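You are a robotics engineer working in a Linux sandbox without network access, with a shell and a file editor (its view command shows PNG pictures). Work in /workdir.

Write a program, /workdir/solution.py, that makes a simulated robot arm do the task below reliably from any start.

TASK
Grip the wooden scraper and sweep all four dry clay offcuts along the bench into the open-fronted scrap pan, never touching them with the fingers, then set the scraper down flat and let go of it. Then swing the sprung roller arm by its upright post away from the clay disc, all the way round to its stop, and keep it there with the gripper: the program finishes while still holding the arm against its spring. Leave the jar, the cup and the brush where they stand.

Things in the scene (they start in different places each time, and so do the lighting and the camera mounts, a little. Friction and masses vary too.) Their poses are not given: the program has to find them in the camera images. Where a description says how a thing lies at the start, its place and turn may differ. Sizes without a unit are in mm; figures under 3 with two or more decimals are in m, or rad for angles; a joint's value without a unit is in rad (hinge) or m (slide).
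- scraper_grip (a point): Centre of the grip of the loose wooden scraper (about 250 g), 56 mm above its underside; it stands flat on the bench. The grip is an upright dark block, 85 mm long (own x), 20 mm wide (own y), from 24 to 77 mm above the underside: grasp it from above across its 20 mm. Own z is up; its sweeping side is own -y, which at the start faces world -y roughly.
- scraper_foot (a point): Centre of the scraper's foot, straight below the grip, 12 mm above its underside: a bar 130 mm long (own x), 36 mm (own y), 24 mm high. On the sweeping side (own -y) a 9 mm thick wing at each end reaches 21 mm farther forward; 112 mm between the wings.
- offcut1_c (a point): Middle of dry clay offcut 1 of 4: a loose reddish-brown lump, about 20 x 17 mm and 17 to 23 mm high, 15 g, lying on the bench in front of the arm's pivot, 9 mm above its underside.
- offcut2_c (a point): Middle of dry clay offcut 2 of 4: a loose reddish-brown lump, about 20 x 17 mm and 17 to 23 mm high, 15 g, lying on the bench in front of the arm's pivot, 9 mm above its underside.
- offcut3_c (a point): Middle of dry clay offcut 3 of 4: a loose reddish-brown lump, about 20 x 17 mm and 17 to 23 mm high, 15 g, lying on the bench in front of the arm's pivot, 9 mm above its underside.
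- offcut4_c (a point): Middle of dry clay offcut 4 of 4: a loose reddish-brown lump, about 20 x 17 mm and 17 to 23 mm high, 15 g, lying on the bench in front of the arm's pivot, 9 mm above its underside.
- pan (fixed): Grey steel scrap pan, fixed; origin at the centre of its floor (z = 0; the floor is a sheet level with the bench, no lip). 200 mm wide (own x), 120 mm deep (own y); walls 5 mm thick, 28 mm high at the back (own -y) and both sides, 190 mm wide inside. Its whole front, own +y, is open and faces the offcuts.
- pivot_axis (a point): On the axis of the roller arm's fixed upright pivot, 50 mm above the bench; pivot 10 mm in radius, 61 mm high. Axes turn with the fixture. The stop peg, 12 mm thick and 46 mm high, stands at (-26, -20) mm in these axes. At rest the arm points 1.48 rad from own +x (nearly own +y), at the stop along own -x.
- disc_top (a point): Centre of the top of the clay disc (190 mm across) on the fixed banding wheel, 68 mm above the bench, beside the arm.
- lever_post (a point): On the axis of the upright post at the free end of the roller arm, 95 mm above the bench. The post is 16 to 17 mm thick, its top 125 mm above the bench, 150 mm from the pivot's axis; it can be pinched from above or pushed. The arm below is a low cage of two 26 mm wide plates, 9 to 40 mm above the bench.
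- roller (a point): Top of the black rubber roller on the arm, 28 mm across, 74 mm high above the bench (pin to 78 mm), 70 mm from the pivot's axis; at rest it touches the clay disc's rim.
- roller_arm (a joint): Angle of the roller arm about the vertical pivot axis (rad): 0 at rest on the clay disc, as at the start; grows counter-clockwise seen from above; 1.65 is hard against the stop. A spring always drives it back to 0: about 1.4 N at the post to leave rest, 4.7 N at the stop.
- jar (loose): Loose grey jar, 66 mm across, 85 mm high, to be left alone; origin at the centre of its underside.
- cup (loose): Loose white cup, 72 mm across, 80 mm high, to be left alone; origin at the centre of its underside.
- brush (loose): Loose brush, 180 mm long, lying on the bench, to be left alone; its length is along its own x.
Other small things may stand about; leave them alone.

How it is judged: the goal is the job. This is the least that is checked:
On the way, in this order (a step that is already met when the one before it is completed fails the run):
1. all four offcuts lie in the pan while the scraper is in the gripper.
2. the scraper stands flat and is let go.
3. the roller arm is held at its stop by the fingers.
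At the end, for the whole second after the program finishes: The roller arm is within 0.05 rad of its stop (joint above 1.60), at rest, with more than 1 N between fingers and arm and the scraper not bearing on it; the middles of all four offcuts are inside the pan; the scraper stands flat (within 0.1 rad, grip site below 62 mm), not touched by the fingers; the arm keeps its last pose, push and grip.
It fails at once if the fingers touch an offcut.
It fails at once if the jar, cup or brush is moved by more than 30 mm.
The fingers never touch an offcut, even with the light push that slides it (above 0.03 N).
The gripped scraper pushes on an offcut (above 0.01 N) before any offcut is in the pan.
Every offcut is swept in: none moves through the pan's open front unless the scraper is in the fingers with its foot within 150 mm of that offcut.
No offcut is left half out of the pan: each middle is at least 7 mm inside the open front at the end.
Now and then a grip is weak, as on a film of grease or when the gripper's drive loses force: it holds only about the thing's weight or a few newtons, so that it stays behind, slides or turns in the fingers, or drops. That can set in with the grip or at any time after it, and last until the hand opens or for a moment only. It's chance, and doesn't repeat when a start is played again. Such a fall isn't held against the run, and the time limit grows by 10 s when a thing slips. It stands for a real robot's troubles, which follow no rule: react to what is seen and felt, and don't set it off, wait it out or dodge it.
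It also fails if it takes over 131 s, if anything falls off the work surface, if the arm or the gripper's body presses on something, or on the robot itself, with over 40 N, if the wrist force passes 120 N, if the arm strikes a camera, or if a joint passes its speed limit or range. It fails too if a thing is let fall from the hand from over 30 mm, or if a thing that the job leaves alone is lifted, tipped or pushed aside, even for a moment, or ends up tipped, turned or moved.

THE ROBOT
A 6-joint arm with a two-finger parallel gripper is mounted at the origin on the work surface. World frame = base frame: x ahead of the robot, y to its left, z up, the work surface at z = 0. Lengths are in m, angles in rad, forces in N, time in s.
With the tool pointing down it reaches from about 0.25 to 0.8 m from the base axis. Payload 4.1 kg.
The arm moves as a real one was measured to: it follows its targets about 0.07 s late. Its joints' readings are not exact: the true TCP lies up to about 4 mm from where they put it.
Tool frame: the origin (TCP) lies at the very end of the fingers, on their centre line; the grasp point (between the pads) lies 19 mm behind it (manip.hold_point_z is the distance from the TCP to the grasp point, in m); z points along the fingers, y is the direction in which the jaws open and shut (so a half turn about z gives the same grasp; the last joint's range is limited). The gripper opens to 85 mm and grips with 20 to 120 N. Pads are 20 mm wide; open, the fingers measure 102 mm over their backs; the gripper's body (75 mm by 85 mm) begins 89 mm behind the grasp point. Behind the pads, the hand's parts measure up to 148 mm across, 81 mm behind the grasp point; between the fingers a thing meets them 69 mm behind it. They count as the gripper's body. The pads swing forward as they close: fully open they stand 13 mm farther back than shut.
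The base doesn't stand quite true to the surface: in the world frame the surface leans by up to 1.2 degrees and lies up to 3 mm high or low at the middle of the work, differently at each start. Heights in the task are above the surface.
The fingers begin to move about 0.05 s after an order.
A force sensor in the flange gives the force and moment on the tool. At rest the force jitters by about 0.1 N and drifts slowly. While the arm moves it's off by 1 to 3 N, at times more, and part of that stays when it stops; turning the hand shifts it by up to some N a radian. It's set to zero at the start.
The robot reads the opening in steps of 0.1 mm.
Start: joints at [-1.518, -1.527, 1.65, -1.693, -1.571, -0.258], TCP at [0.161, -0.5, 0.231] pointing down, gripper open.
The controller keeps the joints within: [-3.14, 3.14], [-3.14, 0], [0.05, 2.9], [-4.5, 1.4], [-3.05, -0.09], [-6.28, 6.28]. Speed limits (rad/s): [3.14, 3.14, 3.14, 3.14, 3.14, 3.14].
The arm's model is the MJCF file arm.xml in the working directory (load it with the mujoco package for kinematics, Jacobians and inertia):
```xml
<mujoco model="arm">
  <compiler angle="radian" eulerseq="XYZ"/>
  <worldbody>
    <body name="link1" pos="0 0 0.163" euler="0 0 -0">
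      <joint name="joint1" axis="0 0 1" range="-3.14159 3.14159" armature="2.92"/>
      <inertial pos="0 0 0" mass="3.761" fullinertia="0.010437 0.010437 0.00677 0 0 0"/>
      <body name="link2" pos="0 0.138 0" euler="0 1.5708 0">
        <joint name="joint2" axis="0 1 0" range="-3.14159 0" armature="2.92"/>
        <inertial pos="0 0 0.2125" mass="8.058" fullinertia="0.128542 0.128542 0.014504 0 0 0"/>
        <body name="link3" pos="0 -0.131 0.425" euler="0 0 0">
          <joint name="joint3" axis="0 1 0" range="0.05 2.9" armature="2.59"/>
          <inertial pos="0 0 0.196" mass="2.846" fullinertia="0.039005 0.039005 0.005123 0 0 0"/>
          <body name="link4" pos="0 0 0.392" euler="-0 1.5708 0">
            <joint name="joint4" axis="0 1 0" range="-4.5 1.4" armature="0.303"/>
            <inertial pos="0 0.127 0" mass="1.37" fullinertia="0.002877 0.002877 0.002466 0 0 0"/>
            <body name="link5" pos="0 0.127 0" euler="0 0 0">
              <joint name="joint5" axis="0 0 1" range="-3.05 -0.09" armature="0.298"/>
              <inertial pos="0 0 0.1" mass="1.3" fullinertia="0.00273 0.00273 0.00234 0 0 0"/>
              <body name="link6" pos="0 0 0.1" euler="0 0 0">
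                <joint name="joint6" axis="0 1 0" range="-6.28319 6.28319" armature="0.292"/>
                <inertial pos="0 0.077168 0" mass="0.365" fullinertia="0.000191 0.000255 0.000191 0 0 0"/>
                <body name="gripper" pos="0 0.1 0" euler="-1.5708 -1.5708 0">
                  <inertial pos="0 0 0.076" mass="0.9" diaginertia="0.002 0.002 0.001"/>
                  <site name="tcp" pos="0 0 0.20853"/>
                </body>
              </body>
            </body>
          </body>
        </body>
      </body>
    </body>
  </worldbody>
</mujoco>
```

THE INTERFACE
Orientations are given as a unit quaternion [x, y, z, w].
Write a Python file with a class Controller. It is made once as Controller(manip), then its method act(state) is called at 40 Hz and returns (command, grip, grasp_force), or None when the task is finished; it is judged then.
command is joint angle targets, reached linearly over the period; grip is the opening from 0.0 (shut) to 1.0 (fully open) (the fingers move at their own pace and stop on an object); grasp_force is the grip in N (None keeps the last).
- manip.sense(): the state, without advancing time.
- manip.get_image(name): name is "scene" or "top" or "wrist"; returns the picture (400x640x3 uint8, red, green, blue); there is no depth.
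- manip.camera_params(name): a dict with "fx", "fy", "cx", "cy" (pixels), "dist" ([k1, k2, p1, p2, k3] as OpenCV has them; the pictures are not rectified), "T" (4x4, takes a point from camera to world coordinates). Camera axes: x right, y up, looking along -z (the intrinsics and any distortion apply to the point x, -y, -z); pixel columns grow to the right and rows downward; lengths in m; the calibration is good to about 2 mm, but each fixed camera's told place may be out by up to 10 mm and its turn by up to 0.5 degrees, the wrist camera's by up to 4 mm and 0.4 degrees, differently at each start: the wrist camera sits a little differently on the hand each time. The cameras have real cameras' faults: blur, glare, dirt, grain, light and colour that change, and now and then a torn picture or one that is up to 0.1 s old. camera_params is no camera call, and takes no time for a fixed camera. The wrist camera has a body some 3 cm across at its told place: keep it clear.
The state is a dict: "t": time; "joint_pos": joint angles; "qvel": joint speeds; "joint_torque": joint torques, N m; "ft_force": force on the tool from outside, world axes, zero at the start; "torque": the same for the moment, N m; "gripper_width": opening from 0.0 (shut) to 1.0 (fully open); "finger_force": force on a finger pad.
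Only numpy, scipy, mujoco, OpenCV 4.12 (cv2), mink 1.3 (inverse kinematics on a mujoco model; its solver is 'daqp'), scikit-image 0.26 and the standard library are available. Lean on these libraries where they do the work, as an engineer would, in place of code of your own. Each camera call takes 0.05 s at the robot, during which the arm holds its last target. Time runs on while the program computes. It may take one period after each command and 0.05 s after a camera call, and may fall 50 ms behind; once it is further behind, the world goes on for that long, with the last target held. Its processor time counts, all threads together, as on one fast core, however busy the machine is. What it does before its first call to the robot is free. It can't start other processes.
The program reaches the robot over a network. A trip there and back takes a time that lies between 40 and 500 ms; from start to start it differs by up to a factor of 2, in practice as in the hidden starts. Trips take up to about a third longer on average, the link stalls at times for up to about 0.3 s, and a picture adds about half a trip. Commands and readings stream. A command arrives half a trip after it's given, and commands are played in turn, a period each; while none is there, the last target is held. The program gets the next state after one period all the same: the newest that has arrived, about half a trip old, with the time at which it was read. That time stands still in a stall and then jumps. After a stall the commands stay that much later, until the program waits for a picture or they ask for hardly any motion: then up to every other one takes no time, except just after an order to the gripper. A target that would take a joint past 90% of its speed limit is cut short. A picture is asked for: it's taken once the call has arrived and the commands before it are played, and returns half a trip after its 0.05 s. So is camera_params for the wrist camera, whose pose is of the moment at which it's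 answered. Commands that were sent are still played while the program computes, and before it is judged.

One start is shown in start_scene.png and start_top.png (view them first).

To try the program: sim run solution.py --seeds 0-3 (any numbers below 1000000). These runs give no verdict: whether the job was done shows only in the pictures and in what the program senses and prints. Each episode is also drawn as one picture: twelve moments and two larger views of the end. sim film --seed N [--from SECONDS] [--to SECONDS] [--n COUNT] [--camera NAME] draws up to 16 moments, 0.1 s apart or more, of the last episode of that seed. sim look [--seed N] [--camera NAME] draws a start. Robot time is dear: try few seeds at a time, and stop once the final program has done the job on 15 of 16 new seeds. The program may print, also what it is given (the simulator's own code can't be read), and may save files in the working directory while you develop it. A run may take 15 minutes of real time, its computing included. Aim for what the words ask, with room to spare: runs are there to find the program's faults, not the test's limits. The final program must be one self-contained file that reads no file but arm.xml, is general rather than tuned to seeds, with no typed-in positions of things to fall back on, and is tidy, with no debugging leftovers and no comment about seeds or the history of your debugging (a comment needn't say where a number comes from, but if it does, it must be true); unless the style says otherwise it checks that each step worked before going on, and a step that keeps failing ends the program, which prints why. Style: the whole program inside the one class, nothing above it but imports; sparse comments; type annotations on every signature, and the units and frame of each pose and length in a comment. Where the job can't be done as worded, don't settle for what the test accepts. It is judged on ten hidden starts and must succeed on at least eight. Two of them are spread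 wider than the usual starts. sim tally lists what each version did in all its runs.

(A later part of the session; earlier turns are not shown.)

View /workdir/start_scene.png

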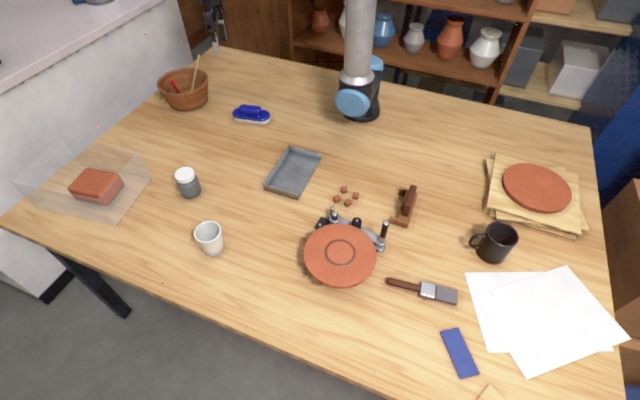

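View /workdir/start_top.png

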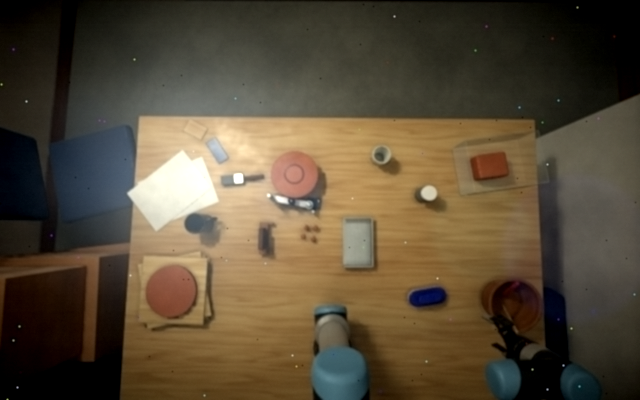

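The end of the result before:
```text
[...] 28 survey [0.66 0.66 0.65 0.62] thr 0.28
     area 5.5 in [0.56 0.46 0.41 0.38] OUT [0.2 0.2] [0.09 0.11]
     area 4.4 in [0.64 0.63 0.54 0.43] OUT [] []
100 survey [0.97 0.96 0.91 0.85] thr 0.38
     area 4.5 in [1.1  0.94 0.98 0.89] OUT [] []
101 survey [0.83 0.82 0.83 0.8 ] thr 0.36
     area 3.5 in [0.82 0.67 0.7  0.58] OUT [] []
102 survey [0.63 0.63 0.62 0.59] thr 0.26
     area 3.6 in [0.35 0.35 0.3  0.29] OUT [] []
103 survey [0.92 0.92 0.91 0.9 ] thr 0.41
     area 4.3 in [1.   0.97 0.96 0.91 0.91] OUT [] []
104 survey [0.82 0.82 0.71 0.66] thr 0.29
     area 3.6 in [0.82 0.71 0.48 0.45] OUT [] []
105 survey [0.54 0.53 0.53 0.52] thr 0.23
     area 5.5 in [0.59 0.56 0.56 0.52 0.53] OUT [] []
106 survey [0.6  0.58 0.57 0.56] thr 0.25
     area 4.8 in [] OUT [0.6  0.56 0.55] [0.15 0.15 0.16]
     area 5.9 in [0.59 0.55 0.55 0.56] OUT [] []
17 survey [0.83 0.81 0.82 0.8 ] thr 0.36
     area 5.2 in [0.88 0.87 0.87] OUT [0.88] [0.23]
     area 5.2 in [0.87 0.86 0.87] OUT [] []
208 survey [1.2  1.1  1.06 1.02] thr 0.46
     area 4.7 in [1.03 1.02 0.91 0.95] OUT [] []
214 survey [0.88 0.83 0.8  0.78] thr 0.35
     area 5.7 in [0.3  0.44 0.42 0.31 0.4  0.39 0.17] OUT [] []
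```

```bash
cd /workdir; sim run solution.py --seeds 400-407 | grep -v -e drawn -e printed
```

```text
seed 400: ran (70.83 s, 1.34 s of it while the program computed)
  peaks (forces smoothed over 0.04 s; joint_speed as a share of its limit): {'wrist_N': 38.29, 'joint_speed': 0.63}
    Done at 69 s: offcuts in the pan, scraper down, roller arm held at its stop.
seed 401: ran (68.55 s, 1.36 s of it while the program computed)
  peaks (forces smoothed over 0.04 s; joint_speed as a share of its limit): {'wrist_N': 30.05, 'joint_speed': 0.59}
    Done at 67 s: offcuts in the pan, scraper down, roller arm held at its stop.
seed 402: ran (60.8 s, 1.41 s of it while the program computed)
  peaks (forces smoothed over 0.04 s; joint_speed as a share of its limit): {'wrist_N': 27.44, 'joint_speed': 0.56}
    Done at 59 s: offcuts in the pan, scraper down, roller arm held at its stop.
seed 403: ran (67.52 s, 1.33 s of it while the program computed)
  peaks (forces smoothed over 0.04 s; joint_speed as a share of its limit): {'wrist_N': 36.62, 'joint_speed': 0.6}
    Done at 66 s: offcuts in the pan, scraper down, roller arm held at its stop.
seed 404: ran (78.83 s, 1.78 s of it while the program computed)
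  peaks (forces smoothed over 0.04 s; joint_speed as a share of its limit): {'wrist_N': 23.85, 'joint_speed': 0.6}
    The sweep went wrong at 24 s: the scraper has shifted in the fingers.
    Done at 77 s: offcuts in the pan, scraper down, roller arm held at its stop.
seed 405: ran (86.92 s, 1.85 s of it while the program computed)
  peaks (forces smoothed over 0.04 s; joint_speed as a share of its limit): {'wrist_N': 28.61, 'joint_speed': 0.6}
    The sweep went wrong at 27 s: the grip on the scraper gave way.
    Done at 85 s: offcuts in the pan, scraper down, roller arm held at its stop.
seed 406: ran (64.58 s, 1.4 s of it while the program computed)
  peaks (forces smoothed over 0.04 s; joint_speed as a share of its limit): {'wrist_N': 29.67, 'joint_speed': 0.61}
    Done at 63 s: offcuts in the pan, scraper down, roller arm held at its stop.
seed 407: ran (66.14 s, 1.41 s of it while the program computed)
  peaks (forces smoothed over 0.04 s; joint_speed as a share of its limit): {'wrist_N': 24.7, 'joint_speed': 0.61}
    Done at 65 s: offcuts in the pan, scraper down, roller arm held at its stop.
8 run
```

```bash
cd /workdir; sim run solution.py --seeds 408-415 | grep -v -e drawn -e printed; python - <<'E'
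import cv2,numpy as np,glob
for name,rng in (('m1',range(400,408)),('m2',range(408,416))):
    T=[]
    for s in rng:
        im=cv2.imread(sorted(glob.glob(f'pics/film_*_{s}.png'))[-1])
        a,b=im[:225,:300],im[450:675,900:1200]
        d=cv2.convertScaleAbs(cv2.absdiff(cv2.GaussianBlur(a,(0,0),.8),cv2.GaussianBlur(b,(0,0),.8)),alpha=4)
        w=im[675:1050,130:580].copy(); cv2.putText(w,str(s),(5,50),0,1,(0,255,0),2)
        T.append(np.hstack([w,cv2.resize(d,(500,375),interpolation=cv2.INTER_CUBIC)]))
    cv2.imwrite(name+'.png',np.vstack([np.hstack(T[i:i+2]) for i in range(0,8,2)]))
E
```

View /workdir/m1.png

View /workdir/m2.png

```text
seed 408: ran (69.29 s, 1.47 s of it while the program computed)
  peaks (forces smoothed over 0.04 s; joint_speed as a share of its limit): {'wrist_N': 29.45, 'joint_speed': 0.6}
    Done at 68 s: offcuts in the pan, scraper down, roller arm held at its stop.
seed 409: ran (19.61 s, 3.12 s of it while the program computed)
  peaks (forces smoothed over 0.04 s; joint_speed as a share of its limit): {'wrist_N': 2.26, 'joint_speed': 0.25}
    The survey went wrong at 6 s: the scraper was not recognised.
    The survey went wrong at 11 s: the scraper was not recognised.
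    The survey went wrong at 17 s: the scraper was not recognised.
    Giving up at 17 s: the survey keeps failing
seed 410: ran (67.69 s, 1.32 s of it while the program computed)
  peaks (forces smoothed over 0.04 s; joint_speed as a share of its limit): {'wrist_N': 36.06, 'joint_speed': 0.6}
    Done at 66 s: offcuts in the pan, scraper down, roller arm held at its stop.
seed 411: ran (70.2 s, 1.37 s of it while the program computed)
  peaks (forces smoothed over 0.04 s; joint_speed as a share of its limit): {'wrist_N': 37.53, 'joint_speed': 0.6}
    Done at 68 s: offcuts in the pan, scraper down, roller arm held at its stop.
seed 412: ran (85.5 s, 1.76 s of it while the program computed)
  peaks (forces smoothed over 0.04 s; joint_speed as a share of its limit): {'wrist_N': 32.84, 'joint_speed': 0.57}
    The sweep went wrong at 26 s: the scraper has shifted in the fingers.
    Done at 84 s: offcuts in the pan, scraper down, roller arm held at its stop.
seed 413: ran (64.51 s, 1.42 s of it while the program computed)
  peaks (forces smoothed over 0.04 s; joint_speed as a share of its limit): {'wrist_N': 29.26, 'joint_speed': 0.6}
    Done at 63 s: offcuts in the pan, scraper down, roller arm held at its stop.
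seed 414: ran (72.44 s, 1.38 s of it while the program computed)
  peaks (forces smoothed over 0.04 s; joint_speed as a share of its limit): {'wrist_N': 29.9, 'joint_speed': 0.6}
    Done at 71 s: offcuts in the pan, scraper down, roller arm held at its stop.
seed 415: ran (63.49 s, 1.4 s of it while the program computed)
  peaks (forces smoothed over 0.04 s; joint_speed as a share of its limit): {'wrist_N': 33.76, 'joint_speed': 0.62}
    Done at 62 s: offcuts in the pan, scraper down, roller arm held at its stop.
8 run
```

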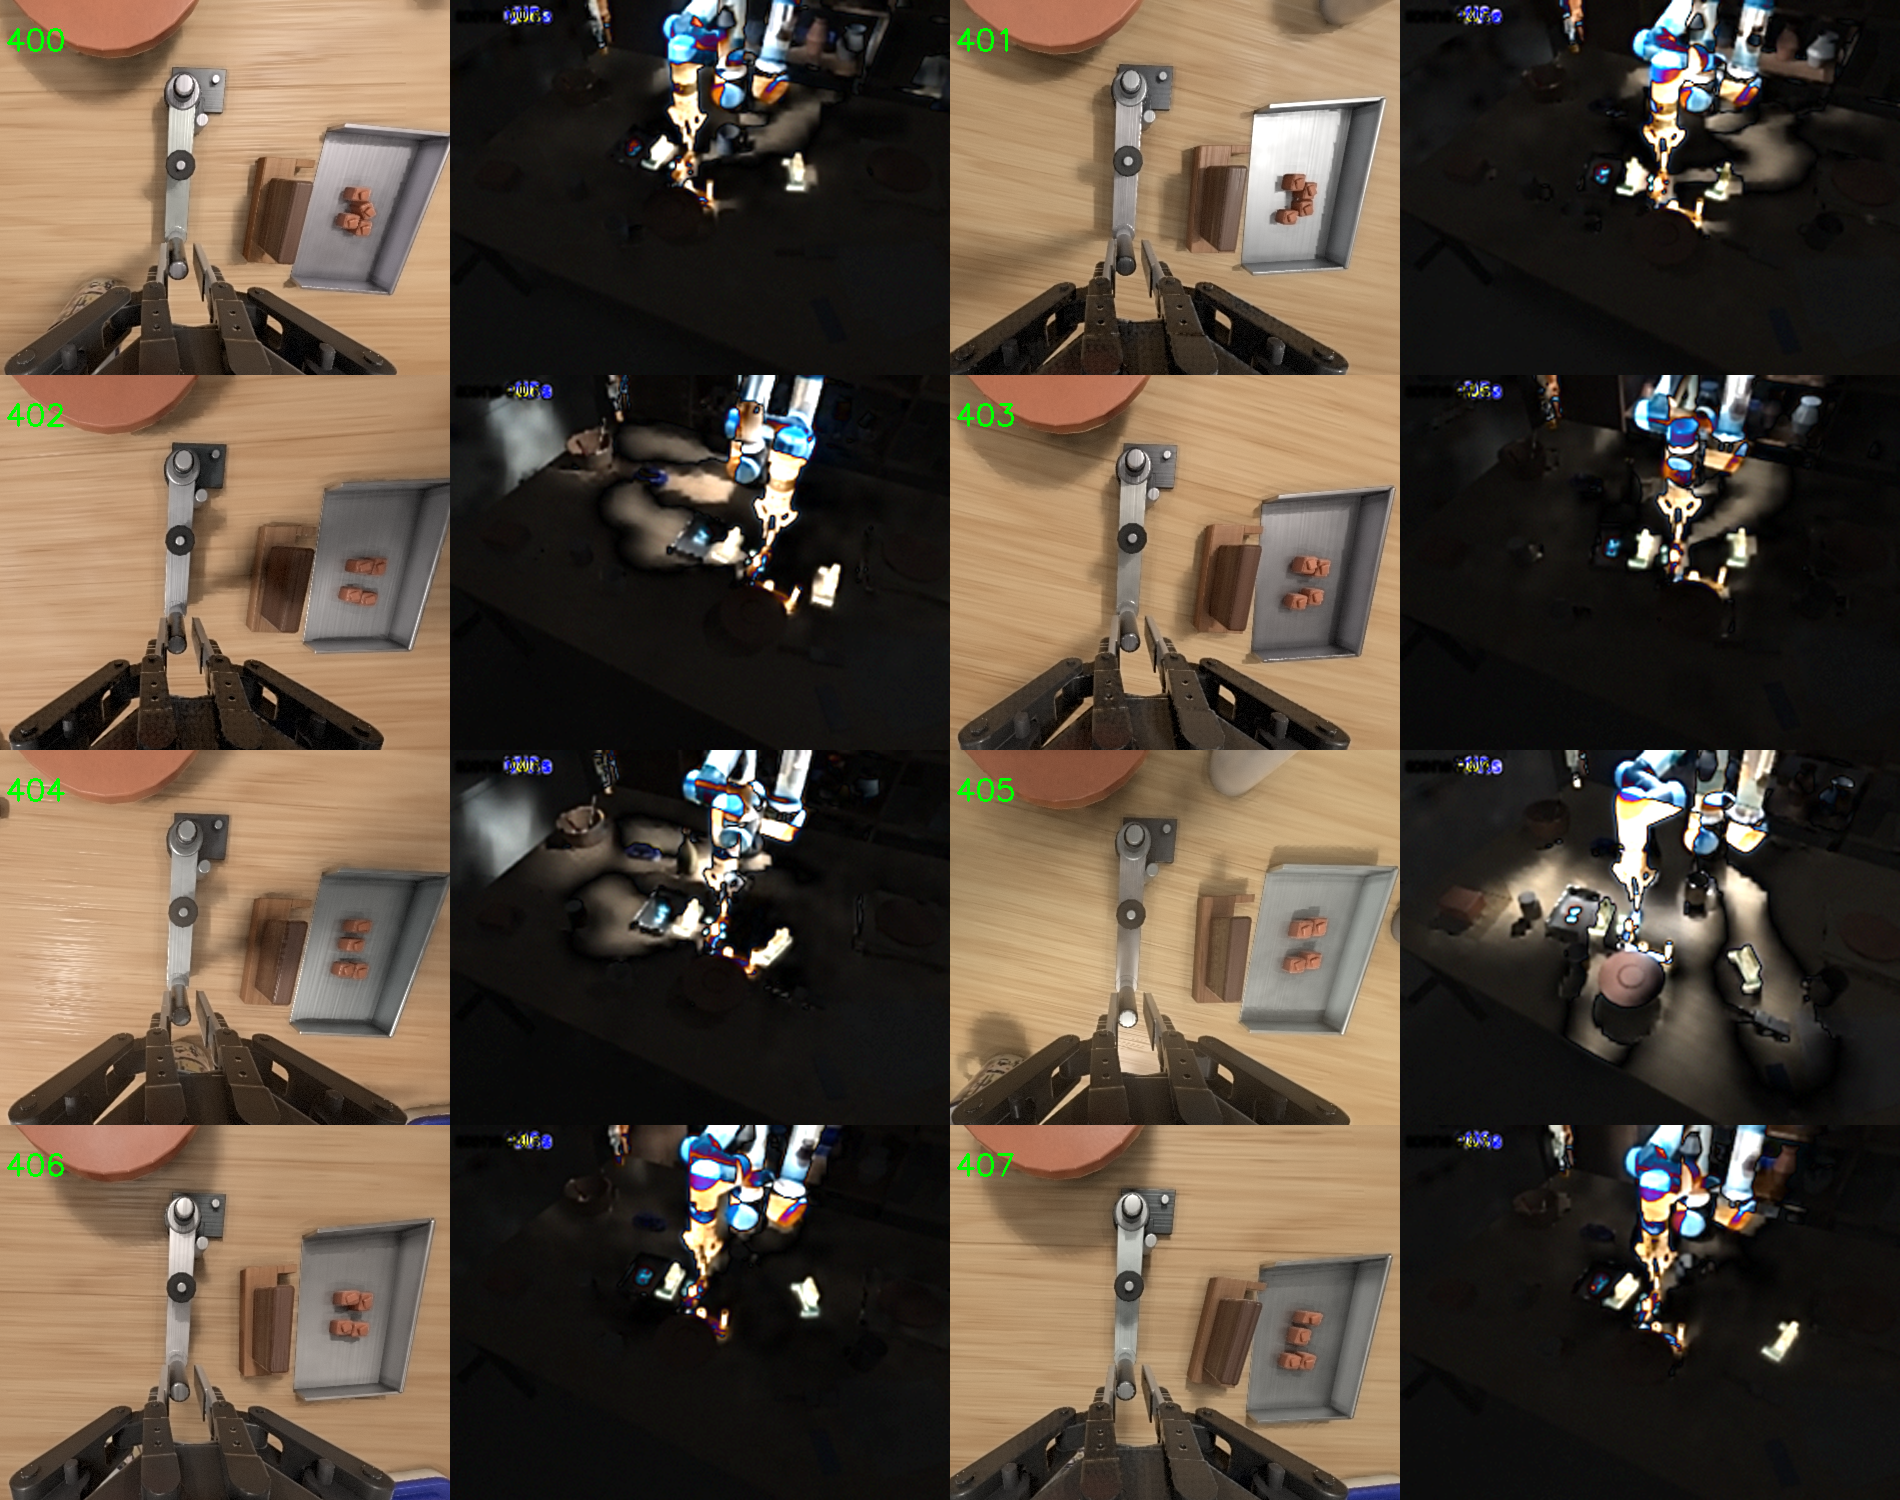

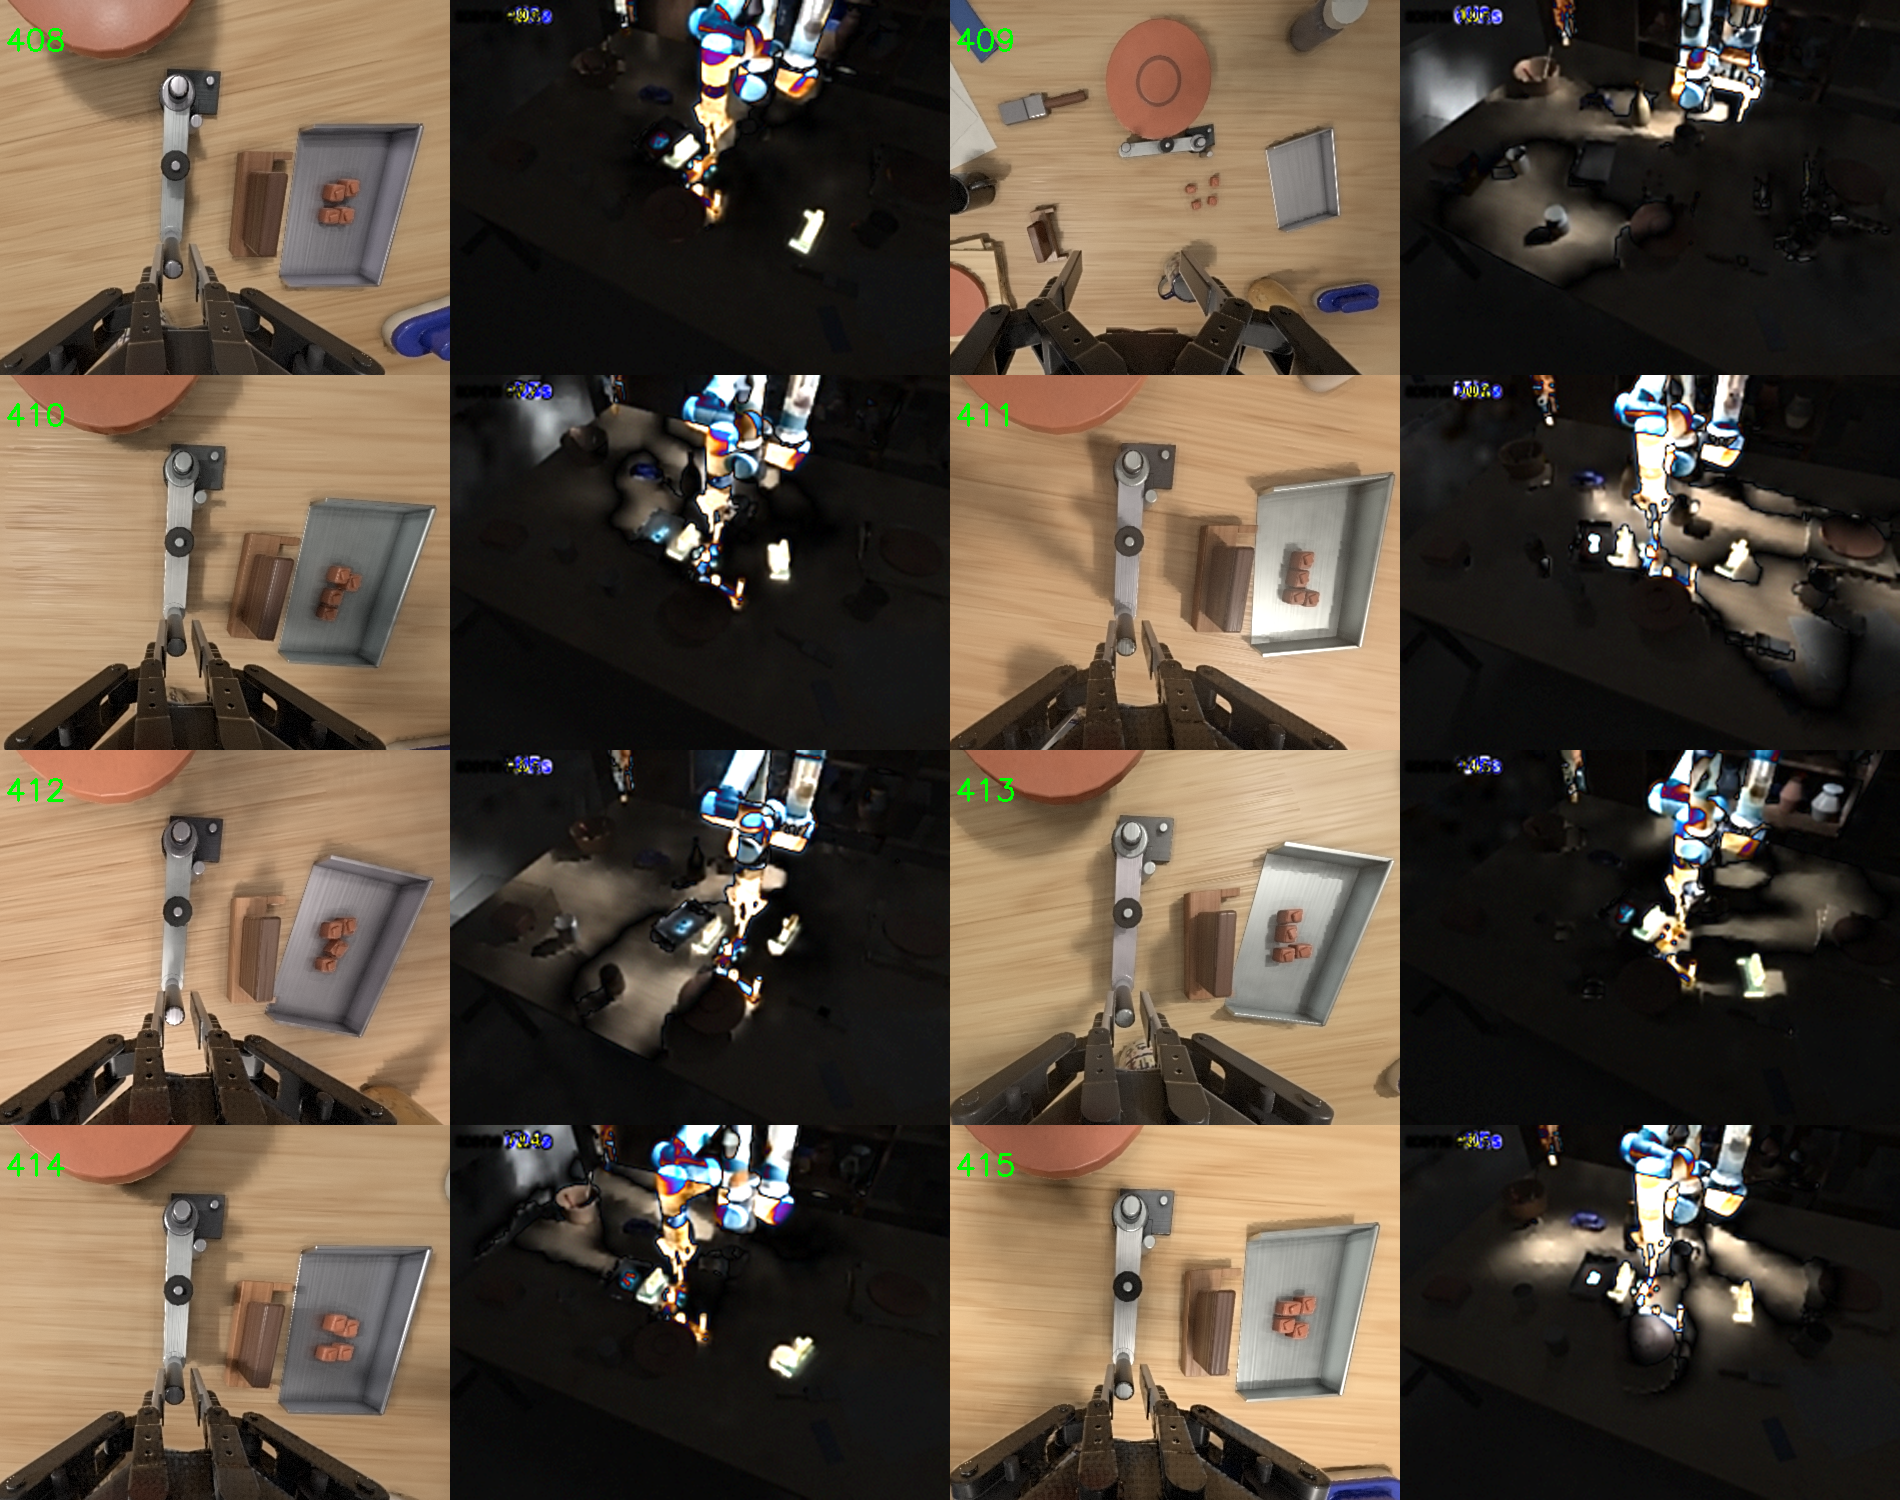

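```bash
cd /workdir; a=$(sim film --seed 409 --from 2.5 --to 5 --n 2 --camera wrist | awk '{print $NF}'); cp $a f1.png; a=$(sim film --seed 404 --from 19.5 --to 24 --n 4 --camera wrist| awk '{print $NF}'); cp $a f2.png; a=$(sim film --seed 412 --from 20.5 --to 26 --n 4 --camera wrist| awk '{print $NF}'); cp $a f3.png; python -c "
import cv2,numpy as np
I=[cv2.imread(f'f{i}.png') for i in (1,2,3)]; I=[cv2.resize(i,(1400,int(i.shape[0]*1400/i.shape[1]))) for i in I]; cv2.imwrite('m.png',np.vstack(I))"; sim tally | tail -30; python - <<'E'
import ast
t=ast.parse(open('/workdir/solution.py').read())
print([type(n).__name__ for n in t.body if not isinstance(n,(ast.Import,ast.ImportFrom))])
print([f.name for f in ast.walk(t) if isinstance(f,ast.FunctionDef) and (f.returns is None or any(a.annotation is None and a.arg!='self' for a in f.args.args))])
E
grep -n -i -e seed -e 'print(' solution.py; wc -l solution.py
```

View /workdir/m.png

```text
versions 1-1: 1 runs
version 2, probe.py: 6 runs, on seeds 1,9,11,14,20,28; peak wrist force 5 N, highest fall 0 mm, largest shift of a thing to be left alone 0 mm
version 3, dbg.py: 1 runs, on seeds 0; peak wrist force 48 N, highest fall 0 mm, largest shift of a thing to be left alone 0 mm
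version 4, dbg.py: 2 runs, on seeds 14,28; peak wrist force 32 N, highest fall 0 mm, largest shift of a thing to be left alone 55 mm
version 5, dbg.py: 6 runs, on seeds 100-105; peak wrist force 38 N, highest fall 0 mm, largest shift of a thing to be left alone 0 mm
version 6, dbg.py: 1 runs, on seeds 106; peak wrist force 35 N, highest fall 0 mm, largest shift of a thing to be left alone 0 mm
version 7, dbg.py: 1 runs, on seeds 17; peak wrist force 31 N, highest fall 0 mm, largest shift of a thing to be left alone 5 mm
version 8, solution.py: 16 runs, on seeds 200-215; peak wrist force 41 N, highest fall 0 mm, largest shift of a thing to be left alone 0 mm
version 9, dbg.py: 2 runs, on seeds 208,214; peak wrist force 36 N, highest fall 0 mm, largest shift of a thing to be left alone 0 mm
version 10, solution.py: 1 runs, on seeds 214; peak wrist force 34 N, highest fall 0 mm, largest shift of a thing to be left alone 0 mm
version 11, solution.py: 8 runs, on seeds 300-307; peak wrist force 43 N, highest fall 0 mm, largest shift of a thing to be left alone 0 mm
version 12, dbg.py: 1 runs, on seeds 305; peak wrist force 1 N, highest fall 0 mm, largest shift of a thing to be left alone 0 mm
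version 13, solution.py as it stands: 16 runs, on seeds 400-415; peak wrist force 38 N, highest fall 0 mm, largest shift of a thing to be left alone 0 mm
['ClassDef']
[]
122:            print(f"Giving up at {state['t']:.0f} s: {failure}")
136:        print(f"Done at {self.state['t']:.0f} s: offcuts in the pan, scraper down, roller arm held at its stop.")
143:                print(f"The {name} went wrong at {self.state['t']:.0f} s: {failure}.")
195:                print(f"The sweep went wrong at {self.state['t']:.0f} s: {failure}.")
840 solution.py
```

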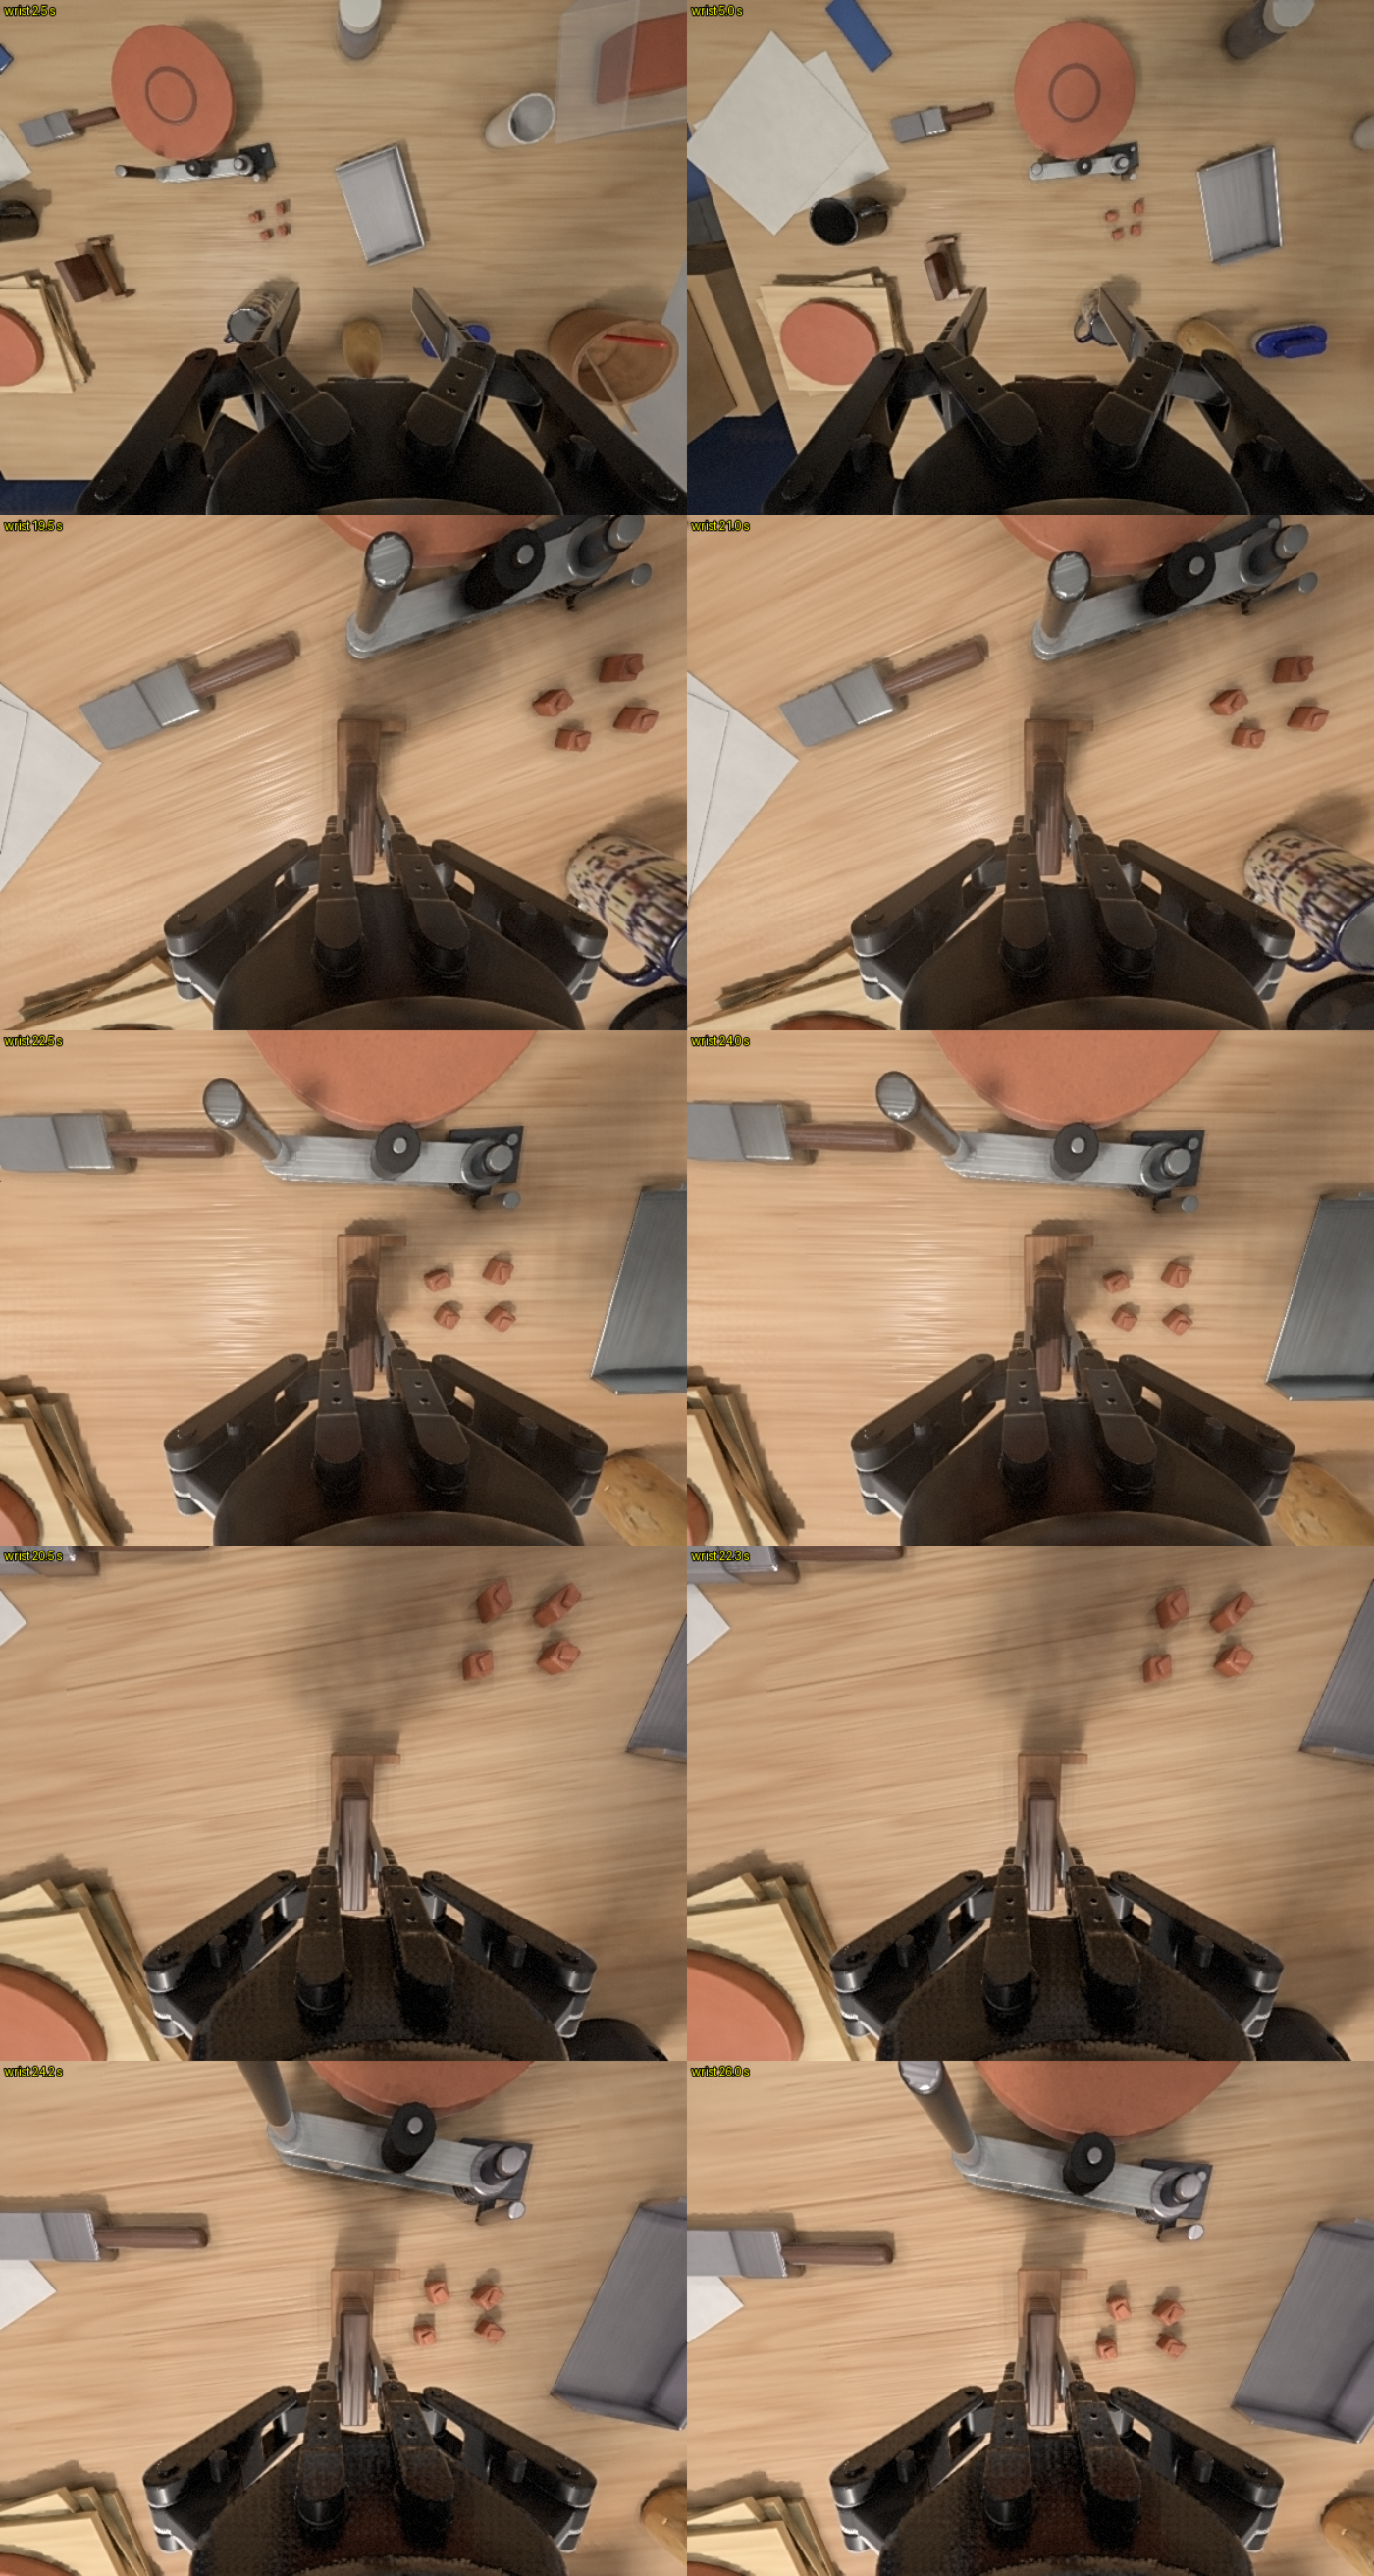

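```bash
cd /workdir; mkdir -p dev; for f in *.py *.sh a.png c*.png f?.png m*.png data; do [ "$f" != solution.py ] && mv "$f" dev/; done; rm -rf __pycache__; ls; sim tally | tail -1
```

```text
arm.xml
dev
pics
solution.py
start_scene.png
start_top.png
version 13, solution.py as it stands: 16 runs, on seeds 400-415; peak wrist force 38 N, highest fall 0 mm, largest shift of a thing to be left alone 0 mm
```

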